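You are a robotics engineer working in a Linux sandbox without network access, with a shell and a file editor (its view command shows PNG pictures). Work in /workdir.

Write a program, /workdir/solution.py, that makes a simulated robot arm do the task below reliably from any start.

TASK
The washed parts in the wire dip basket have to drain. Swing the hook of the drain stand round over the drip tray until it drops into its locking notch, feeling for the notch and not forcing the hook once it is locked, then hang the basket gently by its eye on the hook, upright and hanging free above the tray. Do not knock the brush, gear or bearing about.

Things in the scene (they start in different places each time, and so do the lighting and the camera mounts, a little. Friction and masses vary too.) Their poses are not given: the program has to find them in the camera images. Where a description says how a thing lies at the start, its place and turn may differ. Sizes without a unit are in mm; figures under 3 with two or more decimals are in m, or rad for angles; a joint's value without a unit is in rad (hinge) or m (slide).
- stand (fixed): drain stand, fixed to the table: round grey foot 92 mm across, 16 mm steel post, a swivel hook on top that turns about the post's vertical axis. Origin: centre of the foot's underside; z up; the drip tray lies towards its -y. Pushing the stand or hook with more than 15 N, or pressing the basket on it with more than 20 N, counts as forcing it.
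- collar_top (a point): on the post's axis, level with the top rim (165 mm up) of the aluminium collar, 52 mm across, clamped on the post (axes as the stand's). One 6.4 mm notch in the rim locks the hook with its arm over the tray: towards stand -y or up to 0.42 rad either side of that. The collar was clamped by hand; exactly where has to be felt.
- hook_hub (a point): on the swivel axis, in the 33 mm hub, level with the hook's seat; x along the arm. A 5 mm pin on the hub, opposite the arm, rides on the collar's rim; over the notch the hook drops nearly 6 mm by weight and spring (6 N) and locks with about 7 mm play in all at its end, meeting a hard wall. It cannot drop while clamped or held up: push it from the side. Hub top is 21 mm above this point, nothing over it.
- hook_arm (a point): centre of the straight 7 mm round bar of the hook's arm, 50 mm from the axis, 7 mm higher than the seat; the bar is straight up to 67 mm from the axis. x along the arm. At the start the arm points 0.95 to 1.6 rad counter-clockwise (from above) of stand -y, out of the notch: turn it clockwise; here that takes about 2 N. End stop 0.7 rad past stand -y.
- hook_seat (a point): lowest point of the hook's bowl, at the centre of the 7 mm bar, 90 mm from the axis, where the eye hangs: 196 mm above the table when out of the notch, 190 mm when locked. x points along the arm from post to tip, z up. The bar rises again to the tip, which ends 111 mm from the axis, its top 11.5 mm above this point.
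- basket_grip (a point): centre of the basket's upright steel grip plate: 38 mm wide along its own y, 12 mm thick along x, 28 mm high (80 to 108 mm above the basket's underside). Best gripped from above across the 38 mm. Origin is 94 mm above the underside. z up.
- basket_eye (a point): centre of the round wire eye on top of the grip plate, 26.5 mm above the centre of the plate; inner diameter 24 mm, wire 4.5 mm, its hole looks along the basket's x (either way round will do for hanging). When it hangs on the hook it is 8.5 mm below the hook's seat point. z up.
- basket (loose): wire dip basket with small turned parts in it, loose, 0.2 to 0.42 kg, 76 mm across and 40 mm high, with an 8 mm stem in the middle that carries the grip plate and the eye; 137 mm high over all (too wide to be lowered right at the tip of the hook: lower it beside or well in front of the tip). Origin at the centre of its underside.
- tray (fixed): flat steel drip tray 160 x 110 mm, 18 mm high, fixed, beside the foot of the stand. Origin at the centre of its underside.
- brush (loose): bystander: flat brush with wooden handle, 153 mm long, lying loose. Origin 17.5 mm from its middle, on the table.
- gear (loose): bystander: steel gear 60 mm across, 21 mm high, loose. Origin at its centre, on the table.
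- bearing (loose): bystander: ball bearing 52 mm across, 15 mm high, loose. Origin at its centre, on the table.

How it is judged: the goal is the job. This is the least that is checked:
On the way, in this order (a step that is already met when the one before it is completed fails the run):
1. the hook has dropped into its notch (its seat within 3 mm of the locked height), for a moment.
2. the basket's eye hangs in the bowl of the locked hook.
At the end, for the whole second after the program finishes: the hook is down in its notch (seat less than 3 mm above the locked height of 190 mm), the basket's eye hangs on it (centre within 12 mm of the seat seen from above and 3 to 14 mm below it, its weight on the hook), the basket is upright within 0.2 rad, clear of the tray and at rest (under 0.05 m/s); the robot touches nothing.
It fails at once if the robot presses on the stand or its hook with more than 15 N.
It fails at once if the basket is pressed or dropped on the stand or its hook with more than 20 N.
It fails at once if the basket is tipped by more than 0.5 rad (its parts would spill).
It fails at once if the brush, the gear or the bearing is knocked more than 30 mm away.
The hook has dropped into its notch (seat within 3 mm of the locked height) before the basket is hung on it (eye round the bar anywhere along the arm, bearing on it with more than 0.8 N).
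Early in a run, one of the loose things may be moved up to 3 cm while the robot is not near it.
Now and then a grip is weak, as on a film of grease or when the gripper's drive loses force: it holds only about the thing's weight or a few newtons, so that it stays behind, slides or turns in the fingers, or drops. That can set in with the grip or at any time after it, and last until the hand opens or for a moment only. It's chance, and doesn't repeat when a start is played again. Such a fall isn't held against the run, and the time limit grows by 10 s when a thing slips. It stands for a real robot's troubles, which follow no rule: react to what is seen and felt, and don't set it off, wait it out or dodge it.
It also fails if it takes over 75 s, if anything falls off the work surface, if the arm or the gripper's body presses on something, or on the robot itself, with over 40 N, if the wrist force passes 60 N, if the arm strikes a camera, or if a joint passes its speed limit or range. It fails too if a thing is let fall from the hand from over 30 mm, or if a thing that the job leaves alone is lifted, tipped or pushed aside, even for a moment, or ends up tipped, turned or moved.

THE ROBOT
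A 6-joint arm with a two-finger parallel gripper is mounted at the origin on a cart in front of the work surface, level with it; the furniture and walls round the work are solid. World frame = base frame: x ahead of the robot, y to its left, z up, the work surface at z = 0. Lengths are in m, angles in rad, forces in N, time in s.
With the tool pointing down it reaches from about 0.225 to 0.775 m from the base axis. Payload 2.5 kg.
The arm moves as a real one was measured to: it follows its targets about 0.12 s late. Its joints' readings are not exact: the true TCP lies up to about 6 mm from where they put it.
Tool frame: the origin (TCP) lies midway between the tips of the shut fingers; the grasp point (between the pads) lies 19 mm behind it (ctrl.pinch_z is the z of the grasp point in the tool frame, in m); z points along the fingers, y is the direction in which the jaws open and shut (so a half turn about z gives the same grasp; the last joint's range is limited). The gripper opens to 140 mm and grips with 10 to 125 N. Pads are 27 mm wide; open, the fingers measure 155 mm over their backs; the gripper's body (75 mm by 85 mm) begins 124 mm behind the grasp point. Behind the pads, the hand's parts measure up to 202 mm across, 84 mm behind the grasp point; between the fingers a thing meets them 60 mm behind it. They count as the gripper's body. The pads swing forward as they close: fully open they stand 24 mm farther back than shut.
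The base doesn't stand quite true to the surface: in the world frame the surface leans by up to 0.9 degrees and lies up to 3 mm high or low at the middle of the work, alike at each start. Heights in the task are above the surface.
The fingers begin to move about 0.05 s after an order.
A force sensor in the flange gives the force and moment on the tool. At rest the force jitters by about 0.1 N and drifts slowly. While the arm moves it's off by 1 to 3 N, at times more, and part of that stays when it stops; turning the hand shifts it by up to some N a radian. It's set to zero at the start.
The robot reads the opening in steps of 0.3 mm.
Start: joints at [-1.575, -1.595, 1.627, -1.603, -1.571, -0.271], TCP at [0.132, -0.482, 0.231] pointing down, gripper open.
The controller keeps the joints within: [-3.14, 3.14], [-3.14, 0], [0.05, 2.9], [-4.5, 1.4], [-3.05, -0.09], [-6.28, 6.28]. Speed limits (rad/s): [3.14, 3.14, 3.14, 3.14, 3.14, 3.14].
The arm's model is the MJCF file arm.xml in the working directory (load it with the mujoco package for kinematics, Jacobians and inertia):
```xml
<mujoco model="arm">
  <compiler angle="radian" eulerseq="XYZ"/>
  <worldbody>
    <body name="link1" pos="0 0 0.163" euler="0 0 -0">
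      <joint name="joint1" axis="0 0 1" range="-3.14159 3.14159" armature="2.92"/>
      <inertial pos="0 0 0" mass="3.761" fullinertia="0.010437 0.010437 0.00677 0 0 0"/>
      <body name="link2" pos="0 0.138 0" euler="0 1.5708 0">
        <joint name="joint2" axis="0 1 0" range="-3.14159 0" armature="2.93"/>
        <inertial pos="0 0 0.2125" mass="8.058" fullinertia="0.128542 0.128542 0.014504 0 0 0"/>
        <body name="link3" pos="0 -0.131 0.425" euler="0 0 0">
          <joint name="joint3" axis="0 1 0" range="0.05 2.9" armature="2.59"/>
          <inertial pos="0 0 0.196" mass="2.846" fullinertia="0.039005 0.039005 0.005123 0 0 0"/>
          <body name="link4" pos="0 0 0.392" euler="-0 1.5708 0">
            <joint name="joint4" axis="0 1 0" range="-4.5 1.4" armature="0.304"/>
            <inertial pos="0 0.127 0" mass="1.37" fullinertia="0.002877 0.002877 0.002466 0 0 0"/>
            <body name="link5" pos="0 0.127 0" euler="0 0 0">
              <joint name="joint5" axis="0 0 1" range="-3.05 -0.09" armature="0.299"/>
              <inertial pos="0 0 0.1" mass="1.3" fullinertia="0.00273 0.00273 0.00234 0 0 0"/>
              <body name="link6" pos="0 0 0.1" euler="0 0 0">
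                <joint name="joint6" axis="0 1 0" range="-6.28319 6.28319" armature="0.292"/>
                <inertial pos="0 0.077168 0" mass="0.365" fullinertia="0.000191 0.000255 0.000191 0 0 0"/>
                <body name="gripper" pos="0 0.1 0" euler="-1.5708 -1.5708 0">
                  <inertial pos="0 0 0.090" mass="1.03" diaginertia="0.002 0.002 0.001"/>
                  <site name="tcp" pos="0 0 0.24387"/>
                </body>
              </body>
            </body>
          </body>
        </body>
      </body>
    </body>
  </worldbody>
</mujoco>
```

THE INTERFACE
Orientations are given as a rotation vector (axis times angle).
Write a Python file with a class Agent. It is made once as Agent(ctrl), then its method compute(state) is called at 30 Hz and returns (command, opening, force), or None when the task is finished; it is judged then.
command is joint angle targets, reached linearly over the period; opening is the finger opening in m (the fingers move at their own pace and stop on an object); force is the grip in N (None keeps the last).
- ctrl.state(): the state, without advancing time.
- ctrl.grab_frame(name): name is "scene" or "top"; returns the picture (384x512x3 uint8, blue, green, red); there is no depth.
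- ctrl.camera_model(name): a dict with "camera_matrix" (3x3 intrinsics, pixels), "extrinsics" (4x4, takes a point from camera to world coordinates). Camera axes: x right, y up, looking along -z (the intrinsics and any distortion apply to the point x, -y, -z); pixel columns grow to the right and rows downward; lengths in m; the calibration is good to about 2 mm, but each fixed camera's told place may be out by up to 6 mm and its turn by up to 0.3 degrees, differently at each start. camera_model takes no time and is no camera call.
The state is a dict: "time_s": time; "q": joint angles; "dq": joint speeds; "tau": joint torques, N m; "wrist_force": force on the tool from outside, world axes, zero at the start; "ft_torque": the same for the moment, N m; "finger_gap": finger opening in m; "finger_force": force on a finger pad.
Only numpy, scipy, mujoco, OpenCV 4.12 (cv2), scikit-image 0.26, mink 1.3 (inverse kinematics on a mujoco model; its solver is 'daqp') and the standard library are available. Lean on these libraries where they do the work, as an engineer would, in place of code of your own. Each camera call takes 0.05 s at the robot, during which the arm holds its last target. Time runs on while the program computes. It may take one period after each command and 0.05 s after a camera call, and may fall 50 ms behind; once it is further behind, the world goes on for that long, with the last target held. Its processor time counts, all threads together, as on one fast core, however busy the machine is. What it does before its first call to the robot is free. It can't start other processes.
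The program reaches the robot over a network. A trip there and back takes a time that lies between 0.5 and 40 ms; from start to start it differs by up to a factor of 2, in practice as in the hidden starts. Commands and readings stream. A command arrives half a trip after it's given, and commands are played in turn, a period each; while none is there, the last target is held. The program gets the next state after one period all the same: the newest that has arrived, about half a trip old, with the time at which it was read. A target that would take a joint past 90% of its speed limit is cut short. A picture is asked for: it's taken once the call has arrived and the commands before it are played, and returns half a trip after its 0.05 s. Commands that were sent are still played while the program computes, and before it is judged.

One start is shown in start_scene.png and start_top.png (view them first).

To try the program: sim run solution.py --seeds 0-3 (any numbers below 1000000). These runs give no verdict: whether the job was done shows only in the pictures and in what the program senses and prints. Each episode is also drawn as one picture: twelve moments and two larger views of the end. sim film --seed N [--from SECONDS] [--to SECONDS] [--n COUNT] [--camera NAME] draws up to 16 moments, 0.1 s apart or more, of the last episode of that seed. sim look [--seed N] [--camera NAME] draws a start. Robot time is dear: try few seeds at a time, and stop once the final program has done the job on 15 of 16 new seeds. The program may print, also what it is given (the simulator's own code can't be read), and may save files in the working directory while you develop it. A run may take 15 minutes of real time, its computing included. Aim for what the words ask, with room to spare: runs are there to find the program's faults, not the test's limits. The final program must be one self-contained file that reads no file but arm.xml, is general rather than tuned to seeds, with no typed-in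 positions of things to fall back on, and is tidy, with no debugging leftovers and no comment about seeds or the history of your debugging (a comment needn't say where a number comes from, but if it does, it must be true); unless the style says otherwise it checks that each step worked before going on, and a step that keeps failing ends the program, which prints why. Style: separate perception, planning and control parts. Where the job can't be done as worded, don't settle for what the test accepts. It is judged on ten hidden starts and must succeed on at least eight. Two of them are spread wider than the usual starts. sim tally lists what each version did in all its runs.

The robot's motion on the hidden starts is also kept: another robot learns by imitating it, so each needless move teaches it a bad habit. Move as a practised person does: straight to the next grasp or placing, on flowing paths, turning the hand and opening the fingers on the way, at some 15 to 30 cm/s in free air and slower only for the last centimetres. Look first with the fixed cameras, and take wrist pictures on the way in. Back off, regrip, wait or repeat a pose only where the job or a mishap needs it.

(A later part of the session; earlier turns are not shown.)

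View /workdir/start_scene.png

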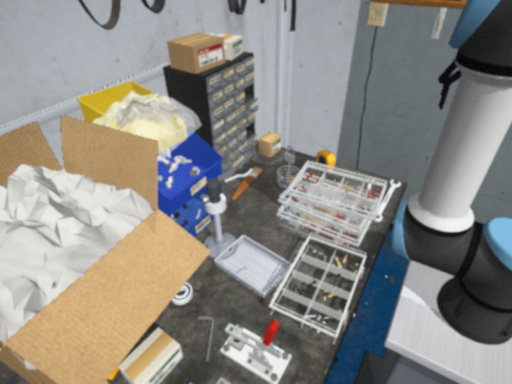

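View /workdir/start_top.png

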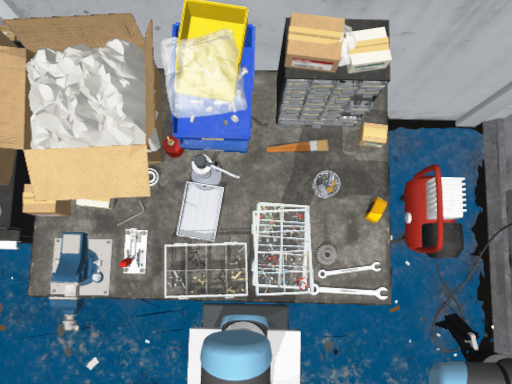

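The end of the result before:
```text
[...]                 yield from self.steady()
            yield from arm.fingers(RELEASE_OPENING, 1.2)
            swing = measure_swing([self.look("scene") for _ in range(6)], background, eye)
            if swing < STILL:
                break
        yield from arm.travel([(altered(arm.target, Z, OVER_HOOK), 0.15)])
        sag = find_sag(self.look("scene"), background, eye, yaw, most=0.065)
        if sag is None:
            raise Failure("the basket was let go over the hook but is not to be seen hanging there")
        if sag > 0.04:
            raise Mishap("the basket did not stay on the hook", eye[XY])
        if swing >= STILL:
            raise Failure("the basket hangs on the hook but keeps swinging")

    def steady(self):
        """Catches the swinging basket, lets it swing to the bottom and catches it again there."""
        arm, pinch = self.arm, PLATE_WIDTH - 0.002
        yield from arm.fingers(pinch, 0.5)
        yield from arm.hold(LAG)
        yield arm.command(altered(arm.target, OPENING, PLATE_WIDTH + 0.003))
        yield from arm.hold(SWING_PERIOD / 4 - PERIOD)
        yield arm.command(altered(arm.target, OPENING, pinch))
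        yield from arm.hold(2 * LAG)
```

```bash
cd /workdir; python3 -c "
import cv2,glob,numpy as np
for k in range(4):
    ims=[]
    for s in range(300+4*k,304+4*k):
        im=cv2.imread(sorted(glob.glob(f'pics/film_*_{s}.png'))[-1])[-450:].copy()
        cv2.putText(im,str(s),(520,440),0,1,(0,0,255),2); ims.append(im)
    cv2.imwrite(f'pics/end{k}.png',np.vstack(ims))
"; sim tally | tail -30; awk '{print length}' solution.py | sort -n | tail -1; grep -n -i 'DBG\|seed' solution.py
```

View /workdir/pics/end0.png

View /workdir/pics/end1.png

View /workdir/pics/end2.png

View /workdir/pics/end3.png

```text
versions 1-16: 88 runs
version 17, dev.py: 1 runs, on seeds 20; peak wrist force 61 N, highest fall 42 mm, largest shift of a thing to be left alone 0 mm
version 18, dev.py: 1 runs, on seeds 20; peak wrist force 36 N, highest fall 36 mm, largest shift of a thing to be left alone 0 mm
version 19, dev.py: 1 runs, on seeds 20; peak wrist force 5 N, highest fall 42 mm, largest shift of a thing to be left alone 0 mm
version 20, dev.py: 1 runs, on seeds 4; peak wrist force 6 N, highest fall 0 mm, largest shift of a thing to be left alone 0 mm
version 21, dev.py: 1 runs, on seeds 0; peak wrist force 13 N, highest fall 0 mm, largest shift of a thing to be left alone 0 mm
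version 22, dev.py: 1 runs, on seeds 20; peak wrist force 6 N, highest fall 42 mm, largest shift of a thing to be left alone 0 mm
version 23, dev.py: 1 runs, on seeds 0; peak wrist force 28 N, highest fall 0 mm, largest shift of a thing to be left alone 0 mm
version 24, dev.py: 2 runs, on seeds 4,24; peak wrist force 6 N, highest fall 0 mm, largest shift of a thing to be left alone 0 mm
version 25, dev.py: 3 runs, on seeds 5,14,25; peak wrist force 6 N, highest fall 0 mm, largest shift of a thing to be left alone 0 mm
version 26, solution.py: 8 runs, on seeds 200-207; peak wrist force 18 N, highest fall 0 mm, largest shift of a thing to be left alone 0 mm
version 27, dev.py: 2 runs, on seeds 200,204; peak wrist force 18 N, highest fall 0 mm, largest shift of a thing to be left alone 0 mm
version 28, solution.py as it stands: 16 runs, on seeds 300-315; peak wrist force 7 N, highest fall 0 mm, largest shift of a thing to be left alone 0 mm
109
```

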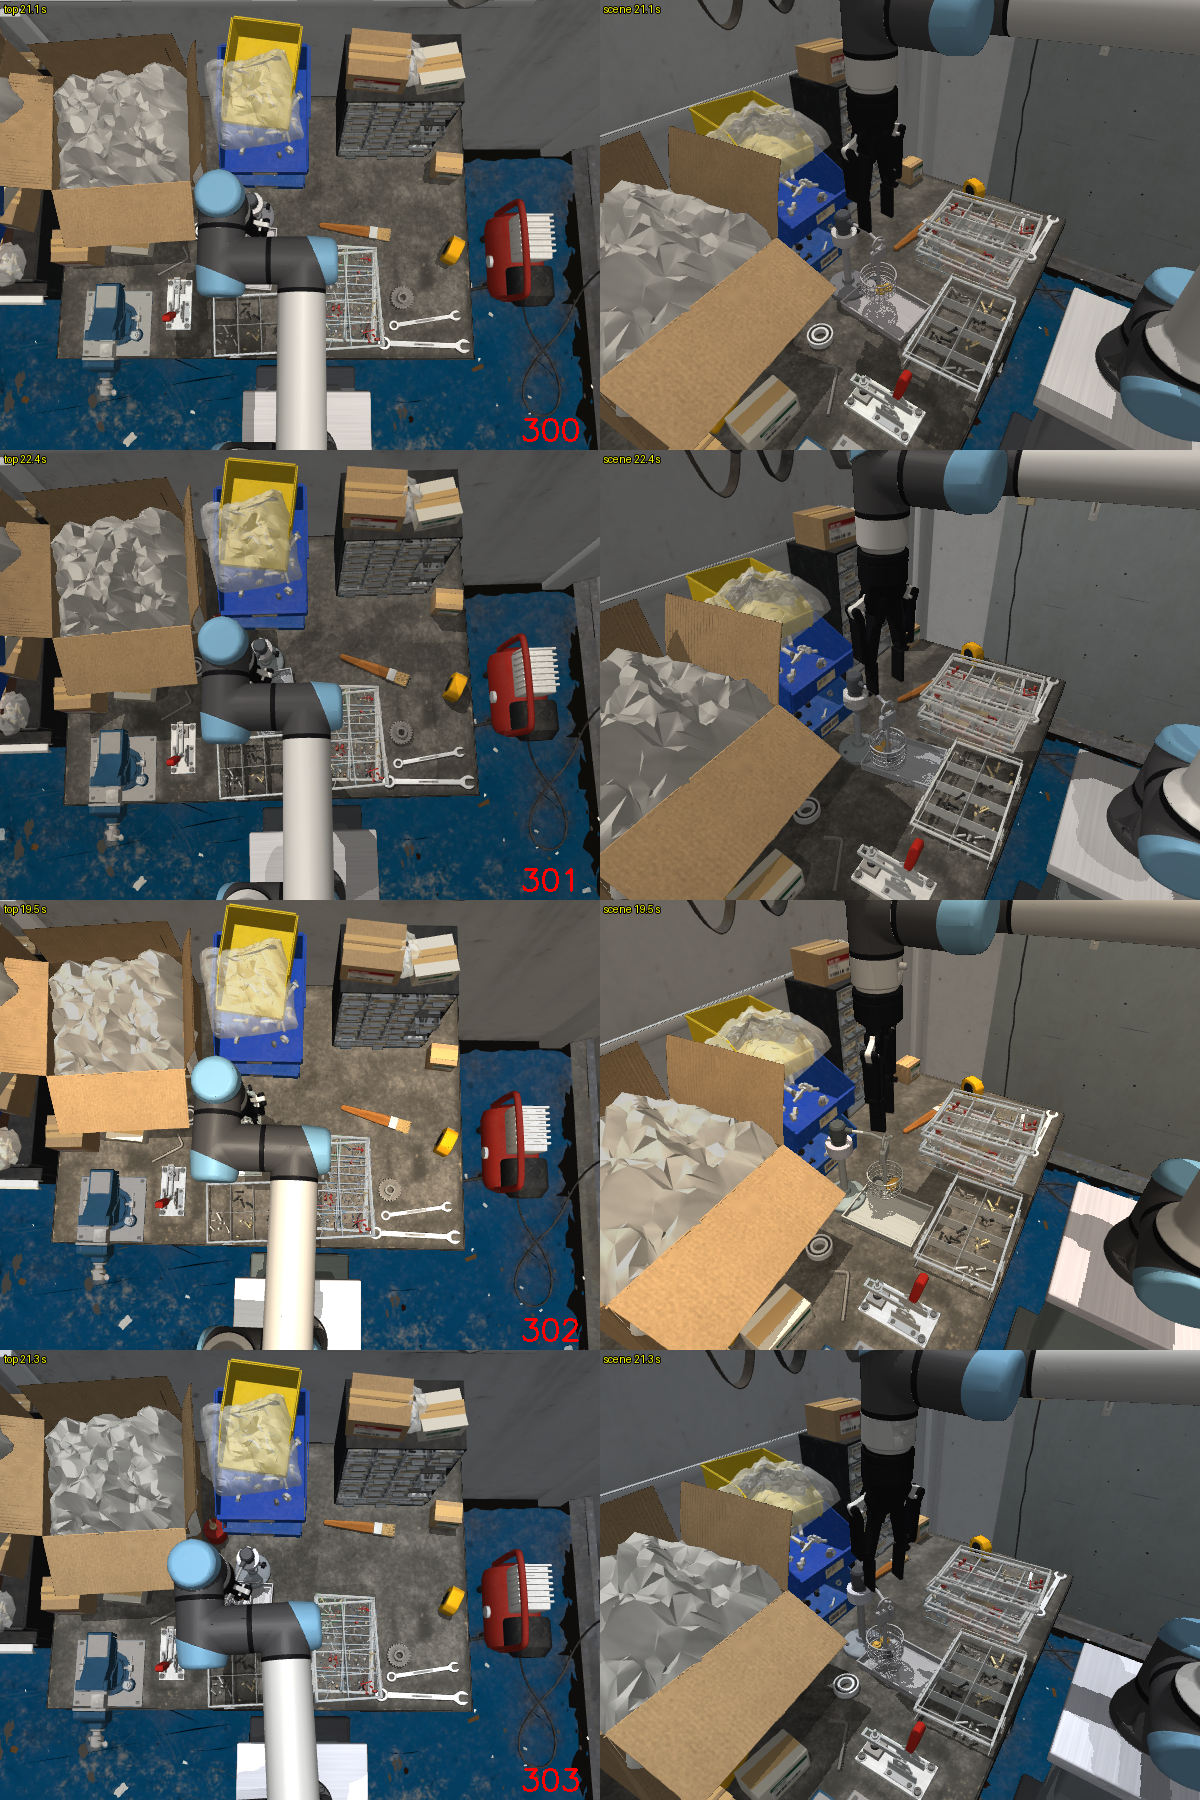

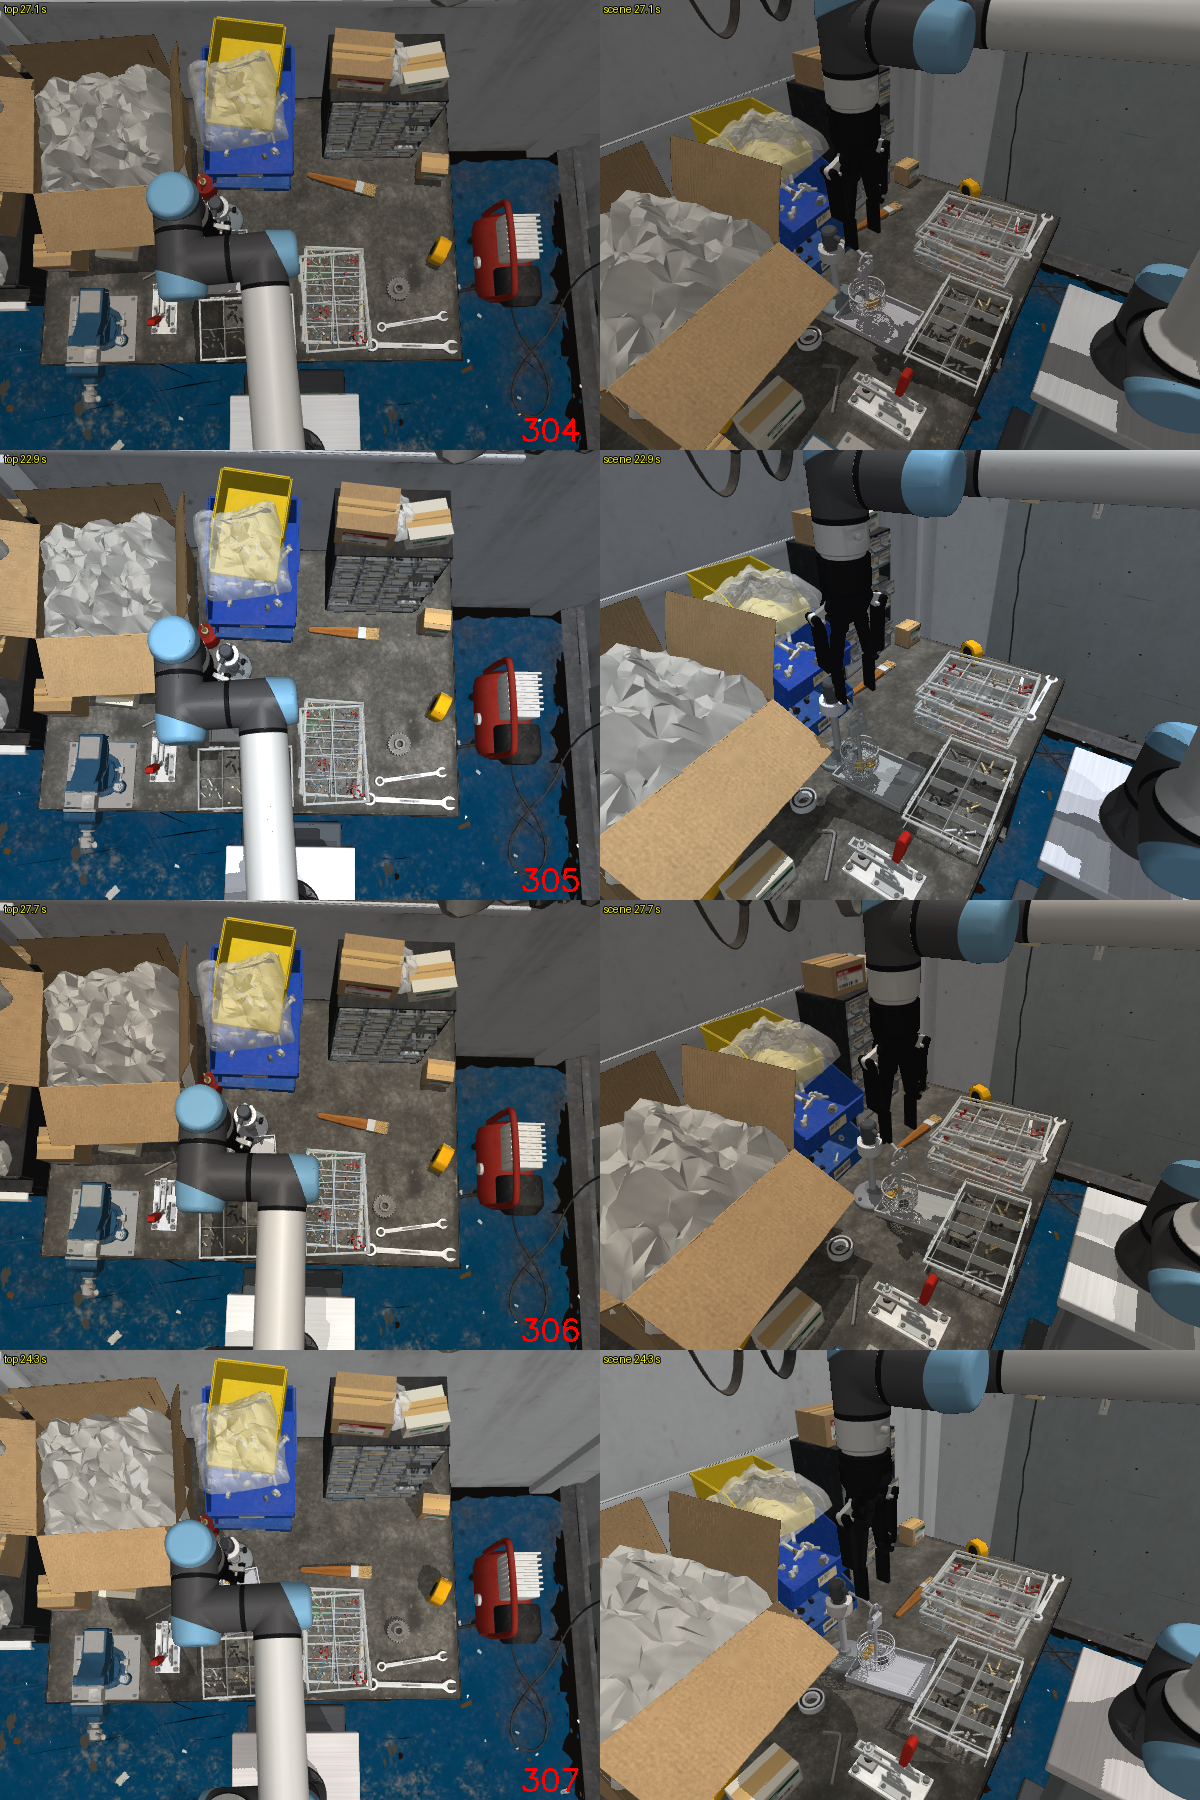

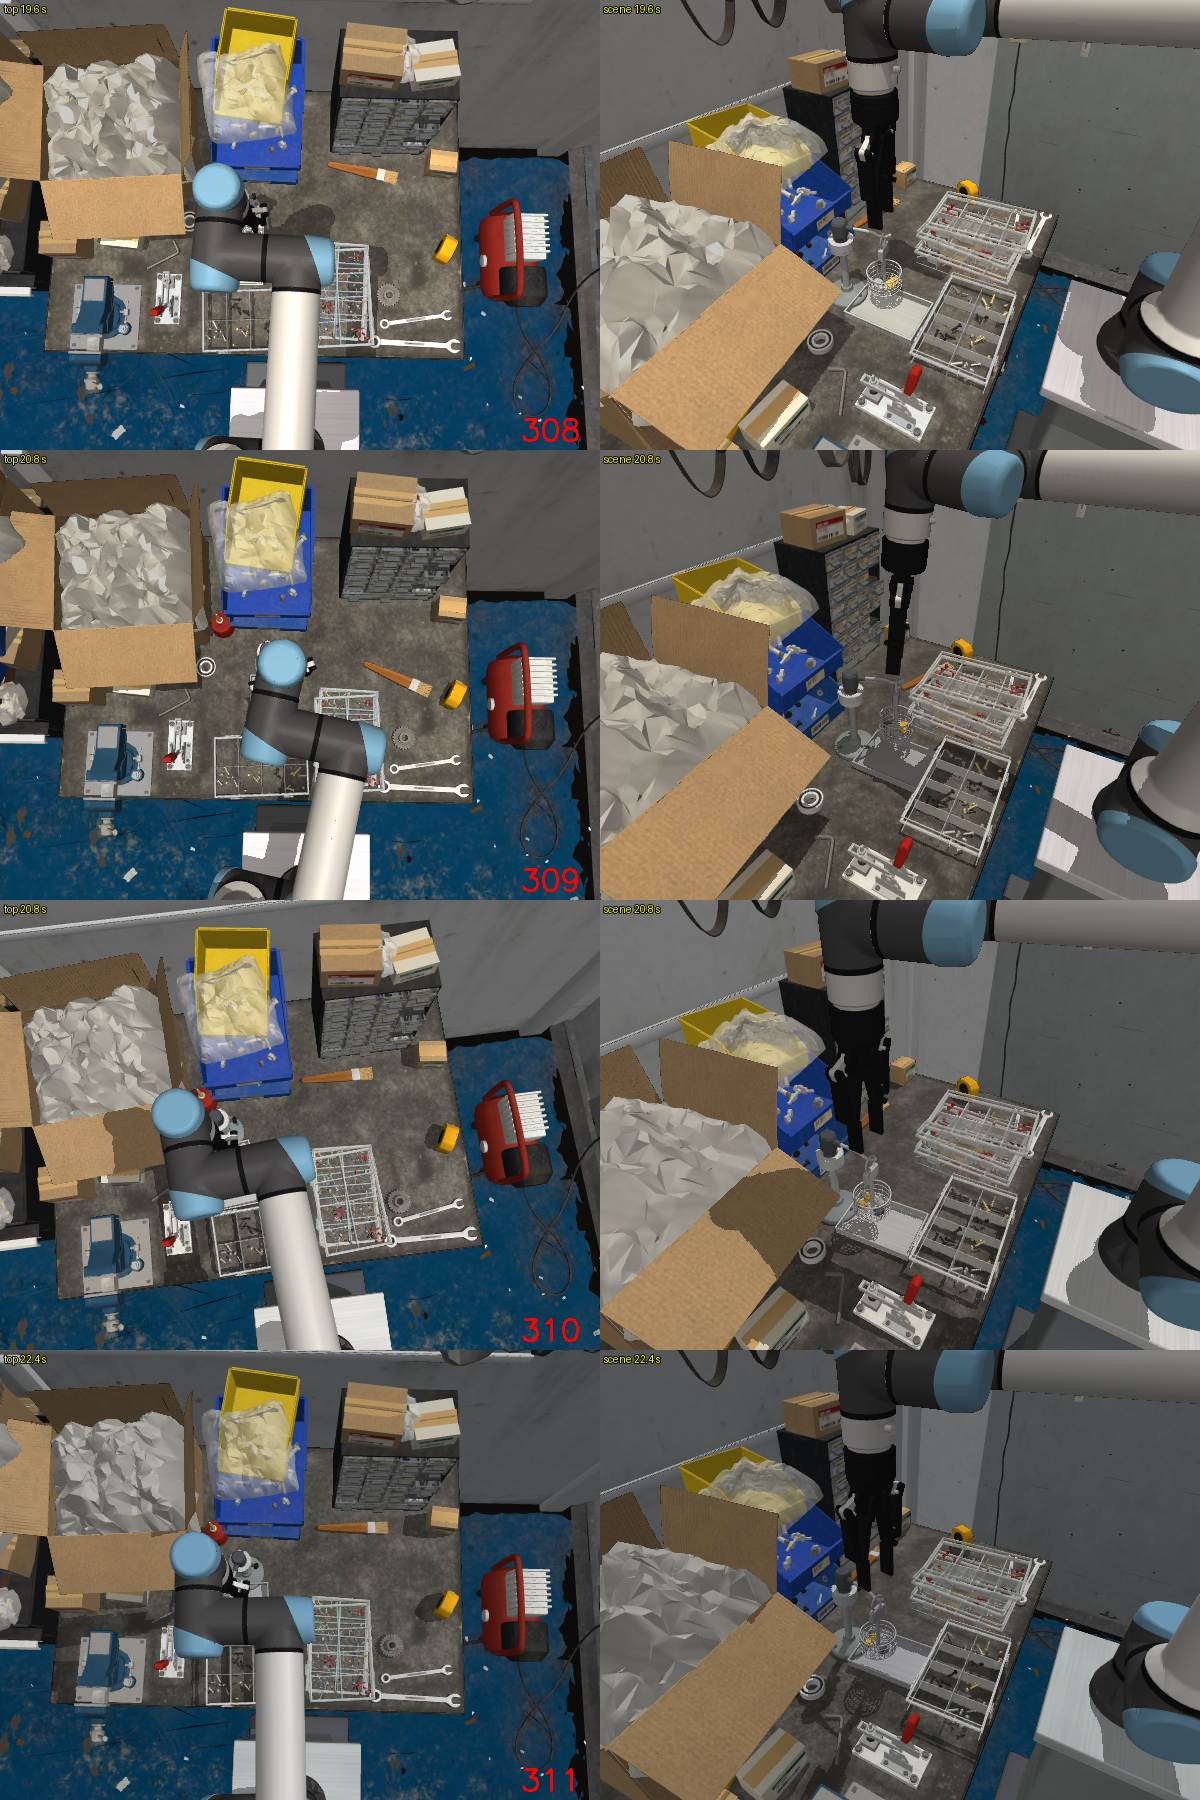

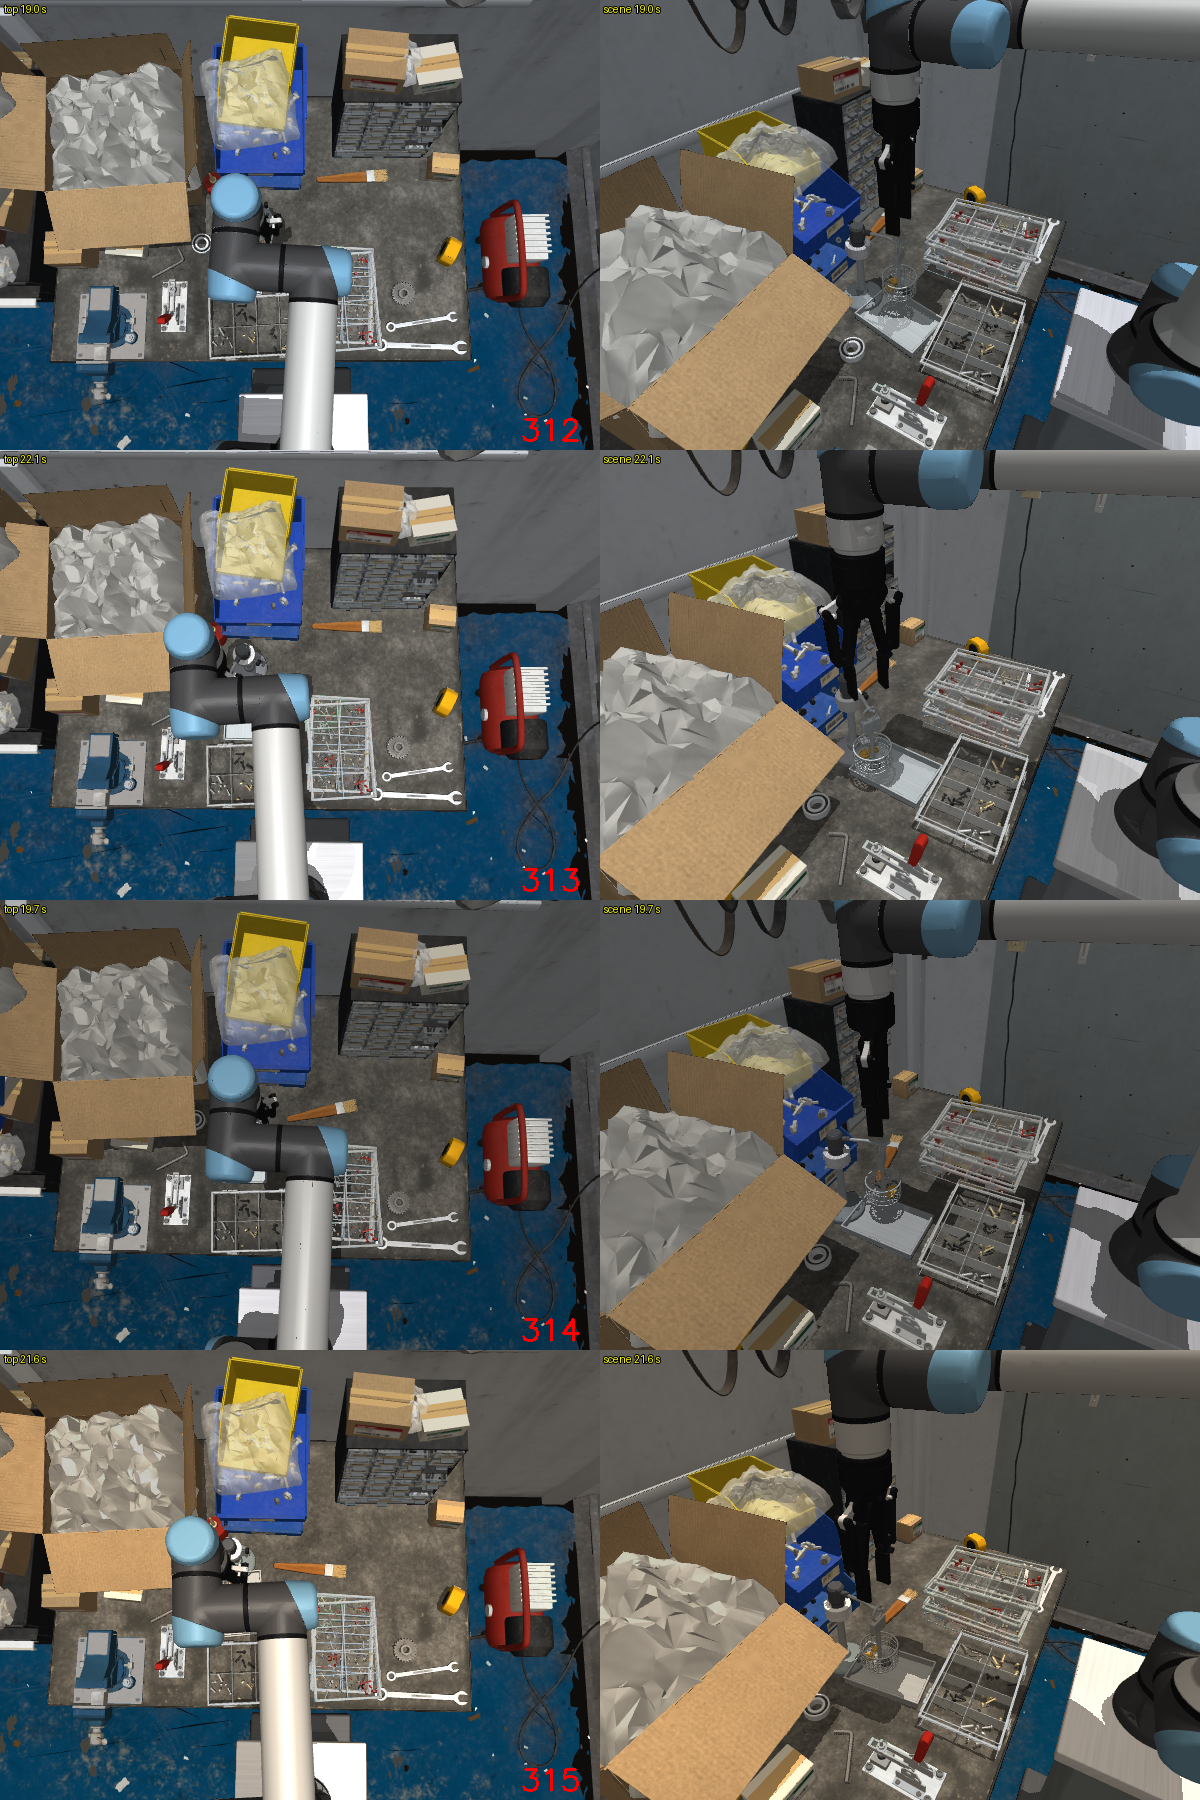

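```bash
cd /workdir; md5sum solution.py; python3 -c "
import cv2,glob,numpy as np
ims=[]
for s in range(300,316):
    im=cv2.imread(sorted(glob.glob(f'pics/film_1[12]?_{s}.png'))[0])[-450:][200:360,800:960]
    im=cv2.resize(im,None,fx=2.5,fy=2.5,interpolation=cv2.INTER_CUBIC)
    cv2.putText(im,str(s),(5,390),0,0.8,(0,0,255),2); ims.append(im)
cv2.imwrite('pics/endz.png',np.vstack([np.hstack(ims[i:i+4]) for i in range(0,16,4)]))
"
for s in 304 306; do o=$(sim film --seed $s --from 12 --to 27 --n 16 --camera scene); echo "$o"; cp $(echo "$o" | grep -o '/workdir/pics/[^ ]*png' | tail -1) pics/slow$s.png; done
```

View /workdir/pics/endz.png

View /workdir/pics/slow304.png

View /workdir/pics/slow306.png

```text
363389a3e4b85ccd8b23b4b3fbda30e2  solution.py
picture: /workdir/pics/part_7_304.png
picture: /workdir/pics/part_8_306.png
```

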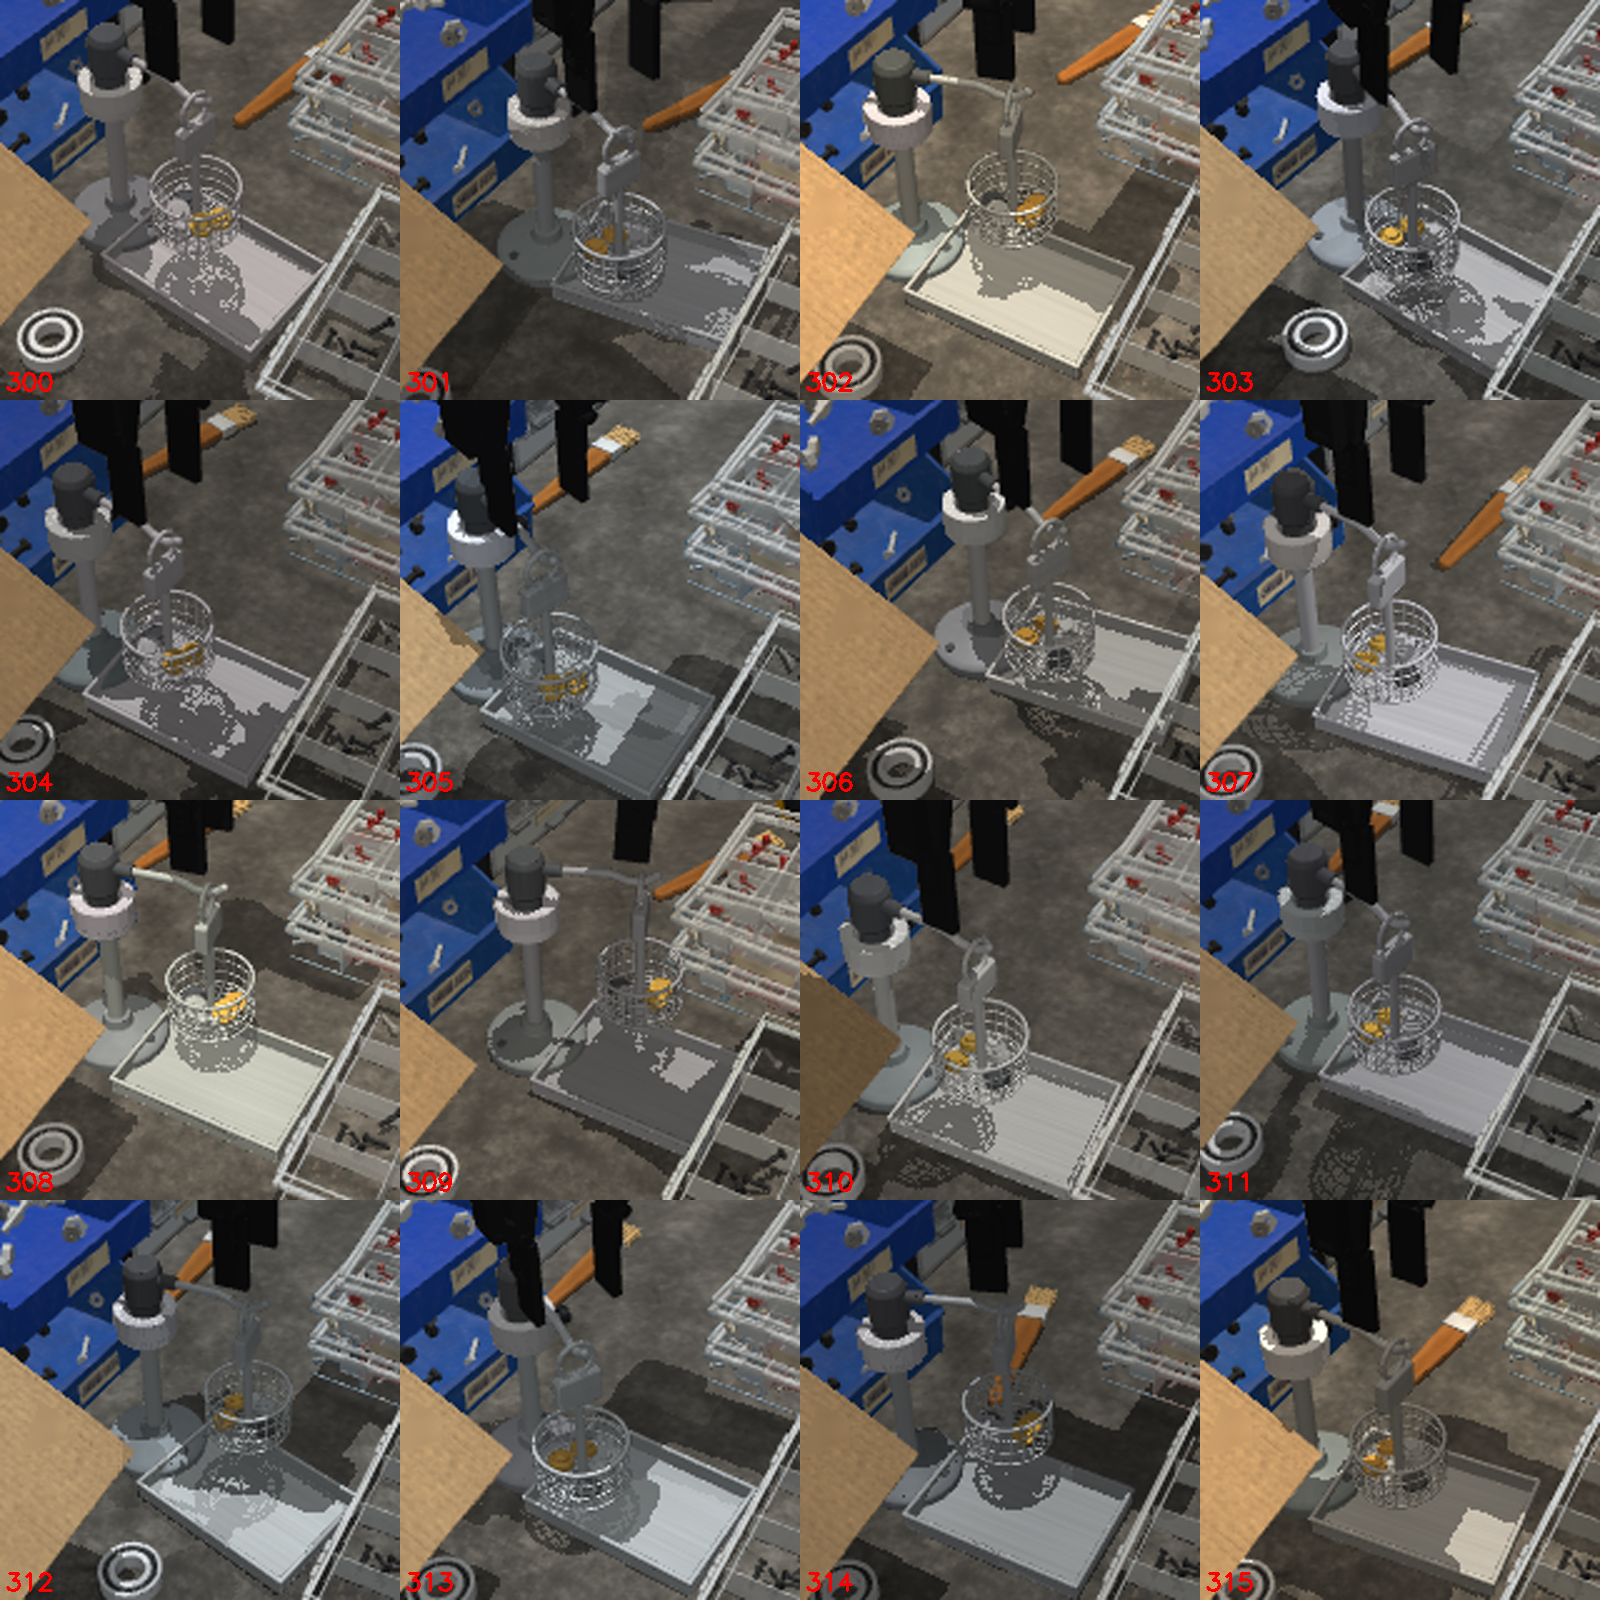

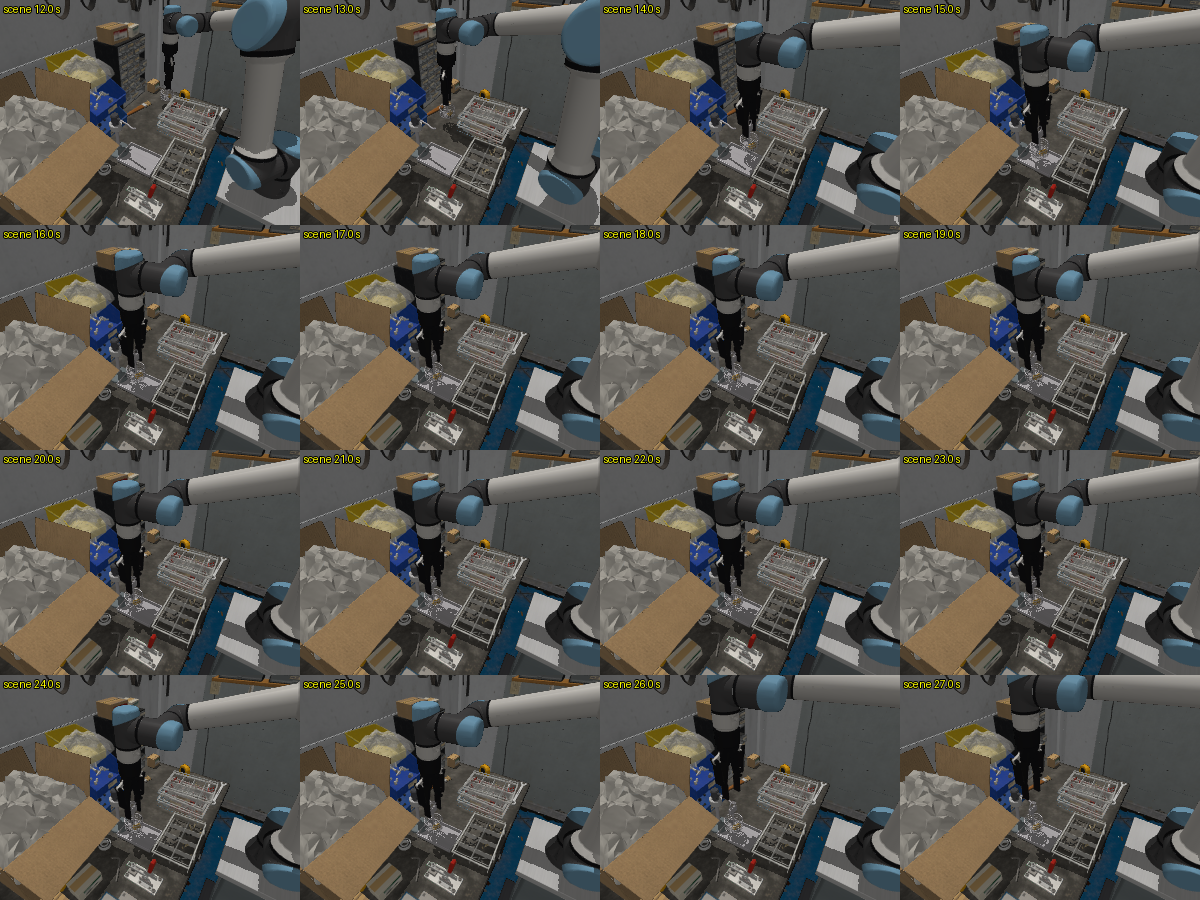

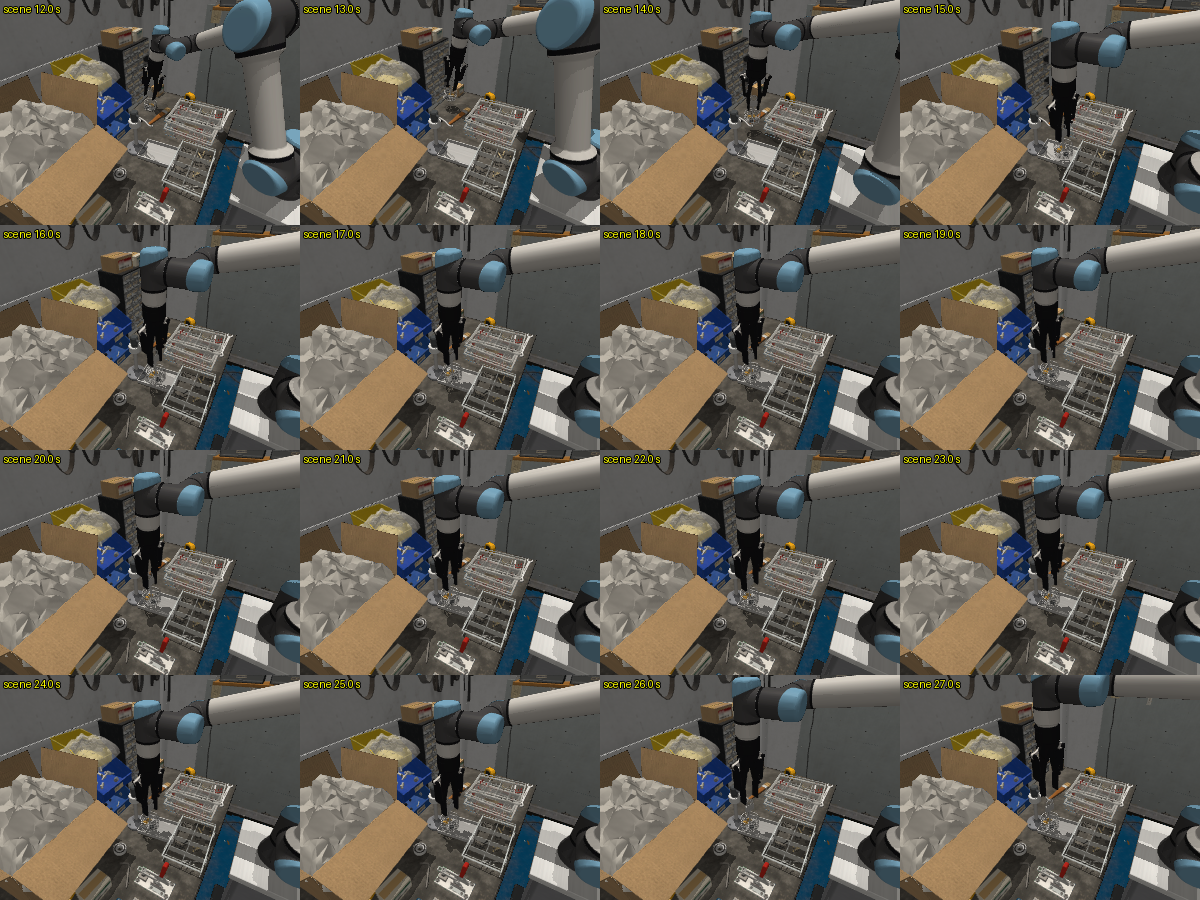

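```bash
cd /workdir; cat > sw.py <<'E'
import re,subprocess,cv2,numpy as np
from scipy import ndimage
for s,T in re.findall(r'seed (\d+): ran \(([\d.]+) s',open('f2.txt').read()+open('f3.txt').read()):
    T=float(T)
    o=subprocess.run(f'sim film --seed {s} --from {T-1.15:.2f} --to {T-0.02:.2f} --n 12 --camera scene',shell=True,capture_output=True,text=True).stdout
    im=cv2.imread(re.findall(r'/workdir/\S+png',o)[-1]).astype(float)
    h,w=225,300
    fr=[im[r*h:(r+1)*h,c*w:(c+1)*w][133:165,122:160] for r in range(im.shape[0]//h) for c in range(im.shape[1]//w)]
    cs=[]
    for f in fr:
        y=np.clip(5*(0.8-(f[...,0]+20)/(f[...,1]+20)),0,1)**2
        if y.sum()>0.3: cs.append(ndimage.center_of_mass(y))
    print(s,im.shape,len(cs),'amp mm %.1f'%(4*np.sqrt(2*np.var(cs,axis=0).sum())))
E
python3 sw.py; md5sum solution.py
```

```text
300 (675, 1200, 3) 12 amp mm 0.0
301 (675, 1200, 3) 12 amp mm 0.0
302 (675, 1200, 3) 12 amp mm 0.0
303 (675, 1200, 3) 12 amp mm 0.1
304 (675, 1200, 3) 12 amp mm 0.2
305 (675, 1200, 3) 12 amp mm 0.4
306 (675, 1200, 3) 12 amp mm 0.0
307 (675, 1200, 3) 12 amp mm 0.0
308 (675, 1200, 3) 12 amp mm 0.0
309 (675, 1200, 3) 12 amp mm 0.2
310 (675, 1200, 3) 12 amp mm 0.2
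311 (675, 1200, 3) 12 amp mm 0.0
312 (675, 1200, 3) 12 amp mm 1.1
313 (675, 1200, 3) 12 amp mm 0.0
314 (675, 1200, 3) 12 amp mm 0.8
315 (675, 1200, 3) 12 amp mm 0.1
363389a3e4b85ccd8b23b4b3fbda30e2  solution.py
```

```bash
cd /workdir; python3 -c "
import cv2,glob,os,numpy as np
out=[]
for s in range(300,316):
    im=cv2.imread(max(glob.glob(f'pics/part_*_{s}.png'),key=os.path.getmtime)).astype(float)
    fr=np.array([im[r*225:(r+1)*225,c*300:(c+1)*300][133:165,122:160] for r in range(3) for c in range(4)])
    m=fr.mean(0); y=(np.clip(5*(0.8-(fr[...,0]+20)/(fr[...,1]+20)),0,1)**2).mean(0)
    out.append(cv2.resize(np.hstack([m,np.dstack([255*y]*3)]),None,fx=4,fy=4,interpolation=0))
cv2.imwrite('pics/m.png',np.vstack([np.hstack(out[i:i+4]) for i in range(0,16,4)]))"
```

View /workdir/pics/m.png

```text
[ WARN:0@0.399] global loadsave.cpp:1063 imwrite_ Unsupported depth image for selected encoder is fallbacked to CV_8U.
```

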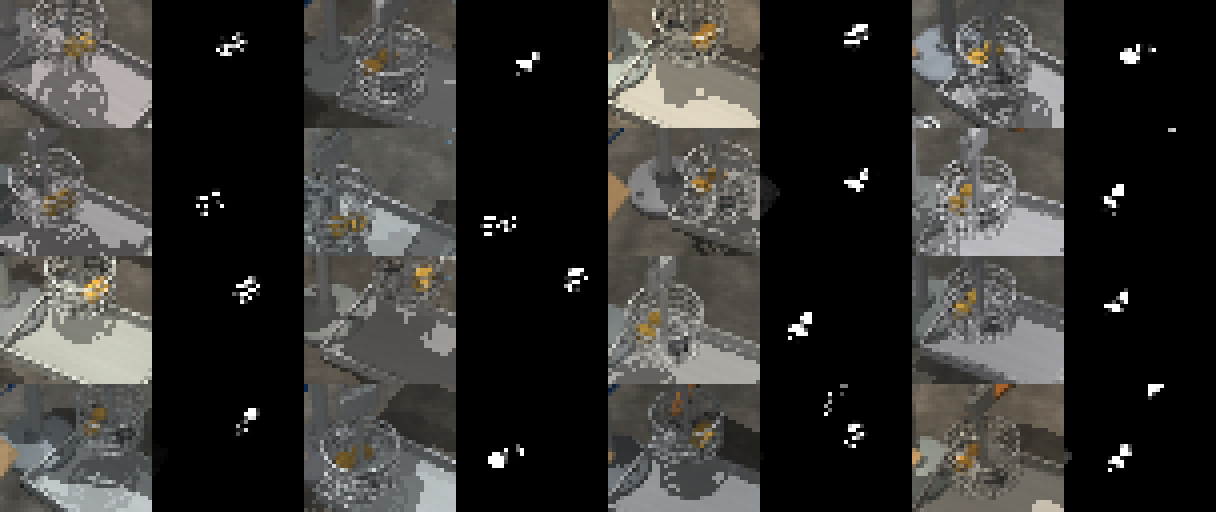

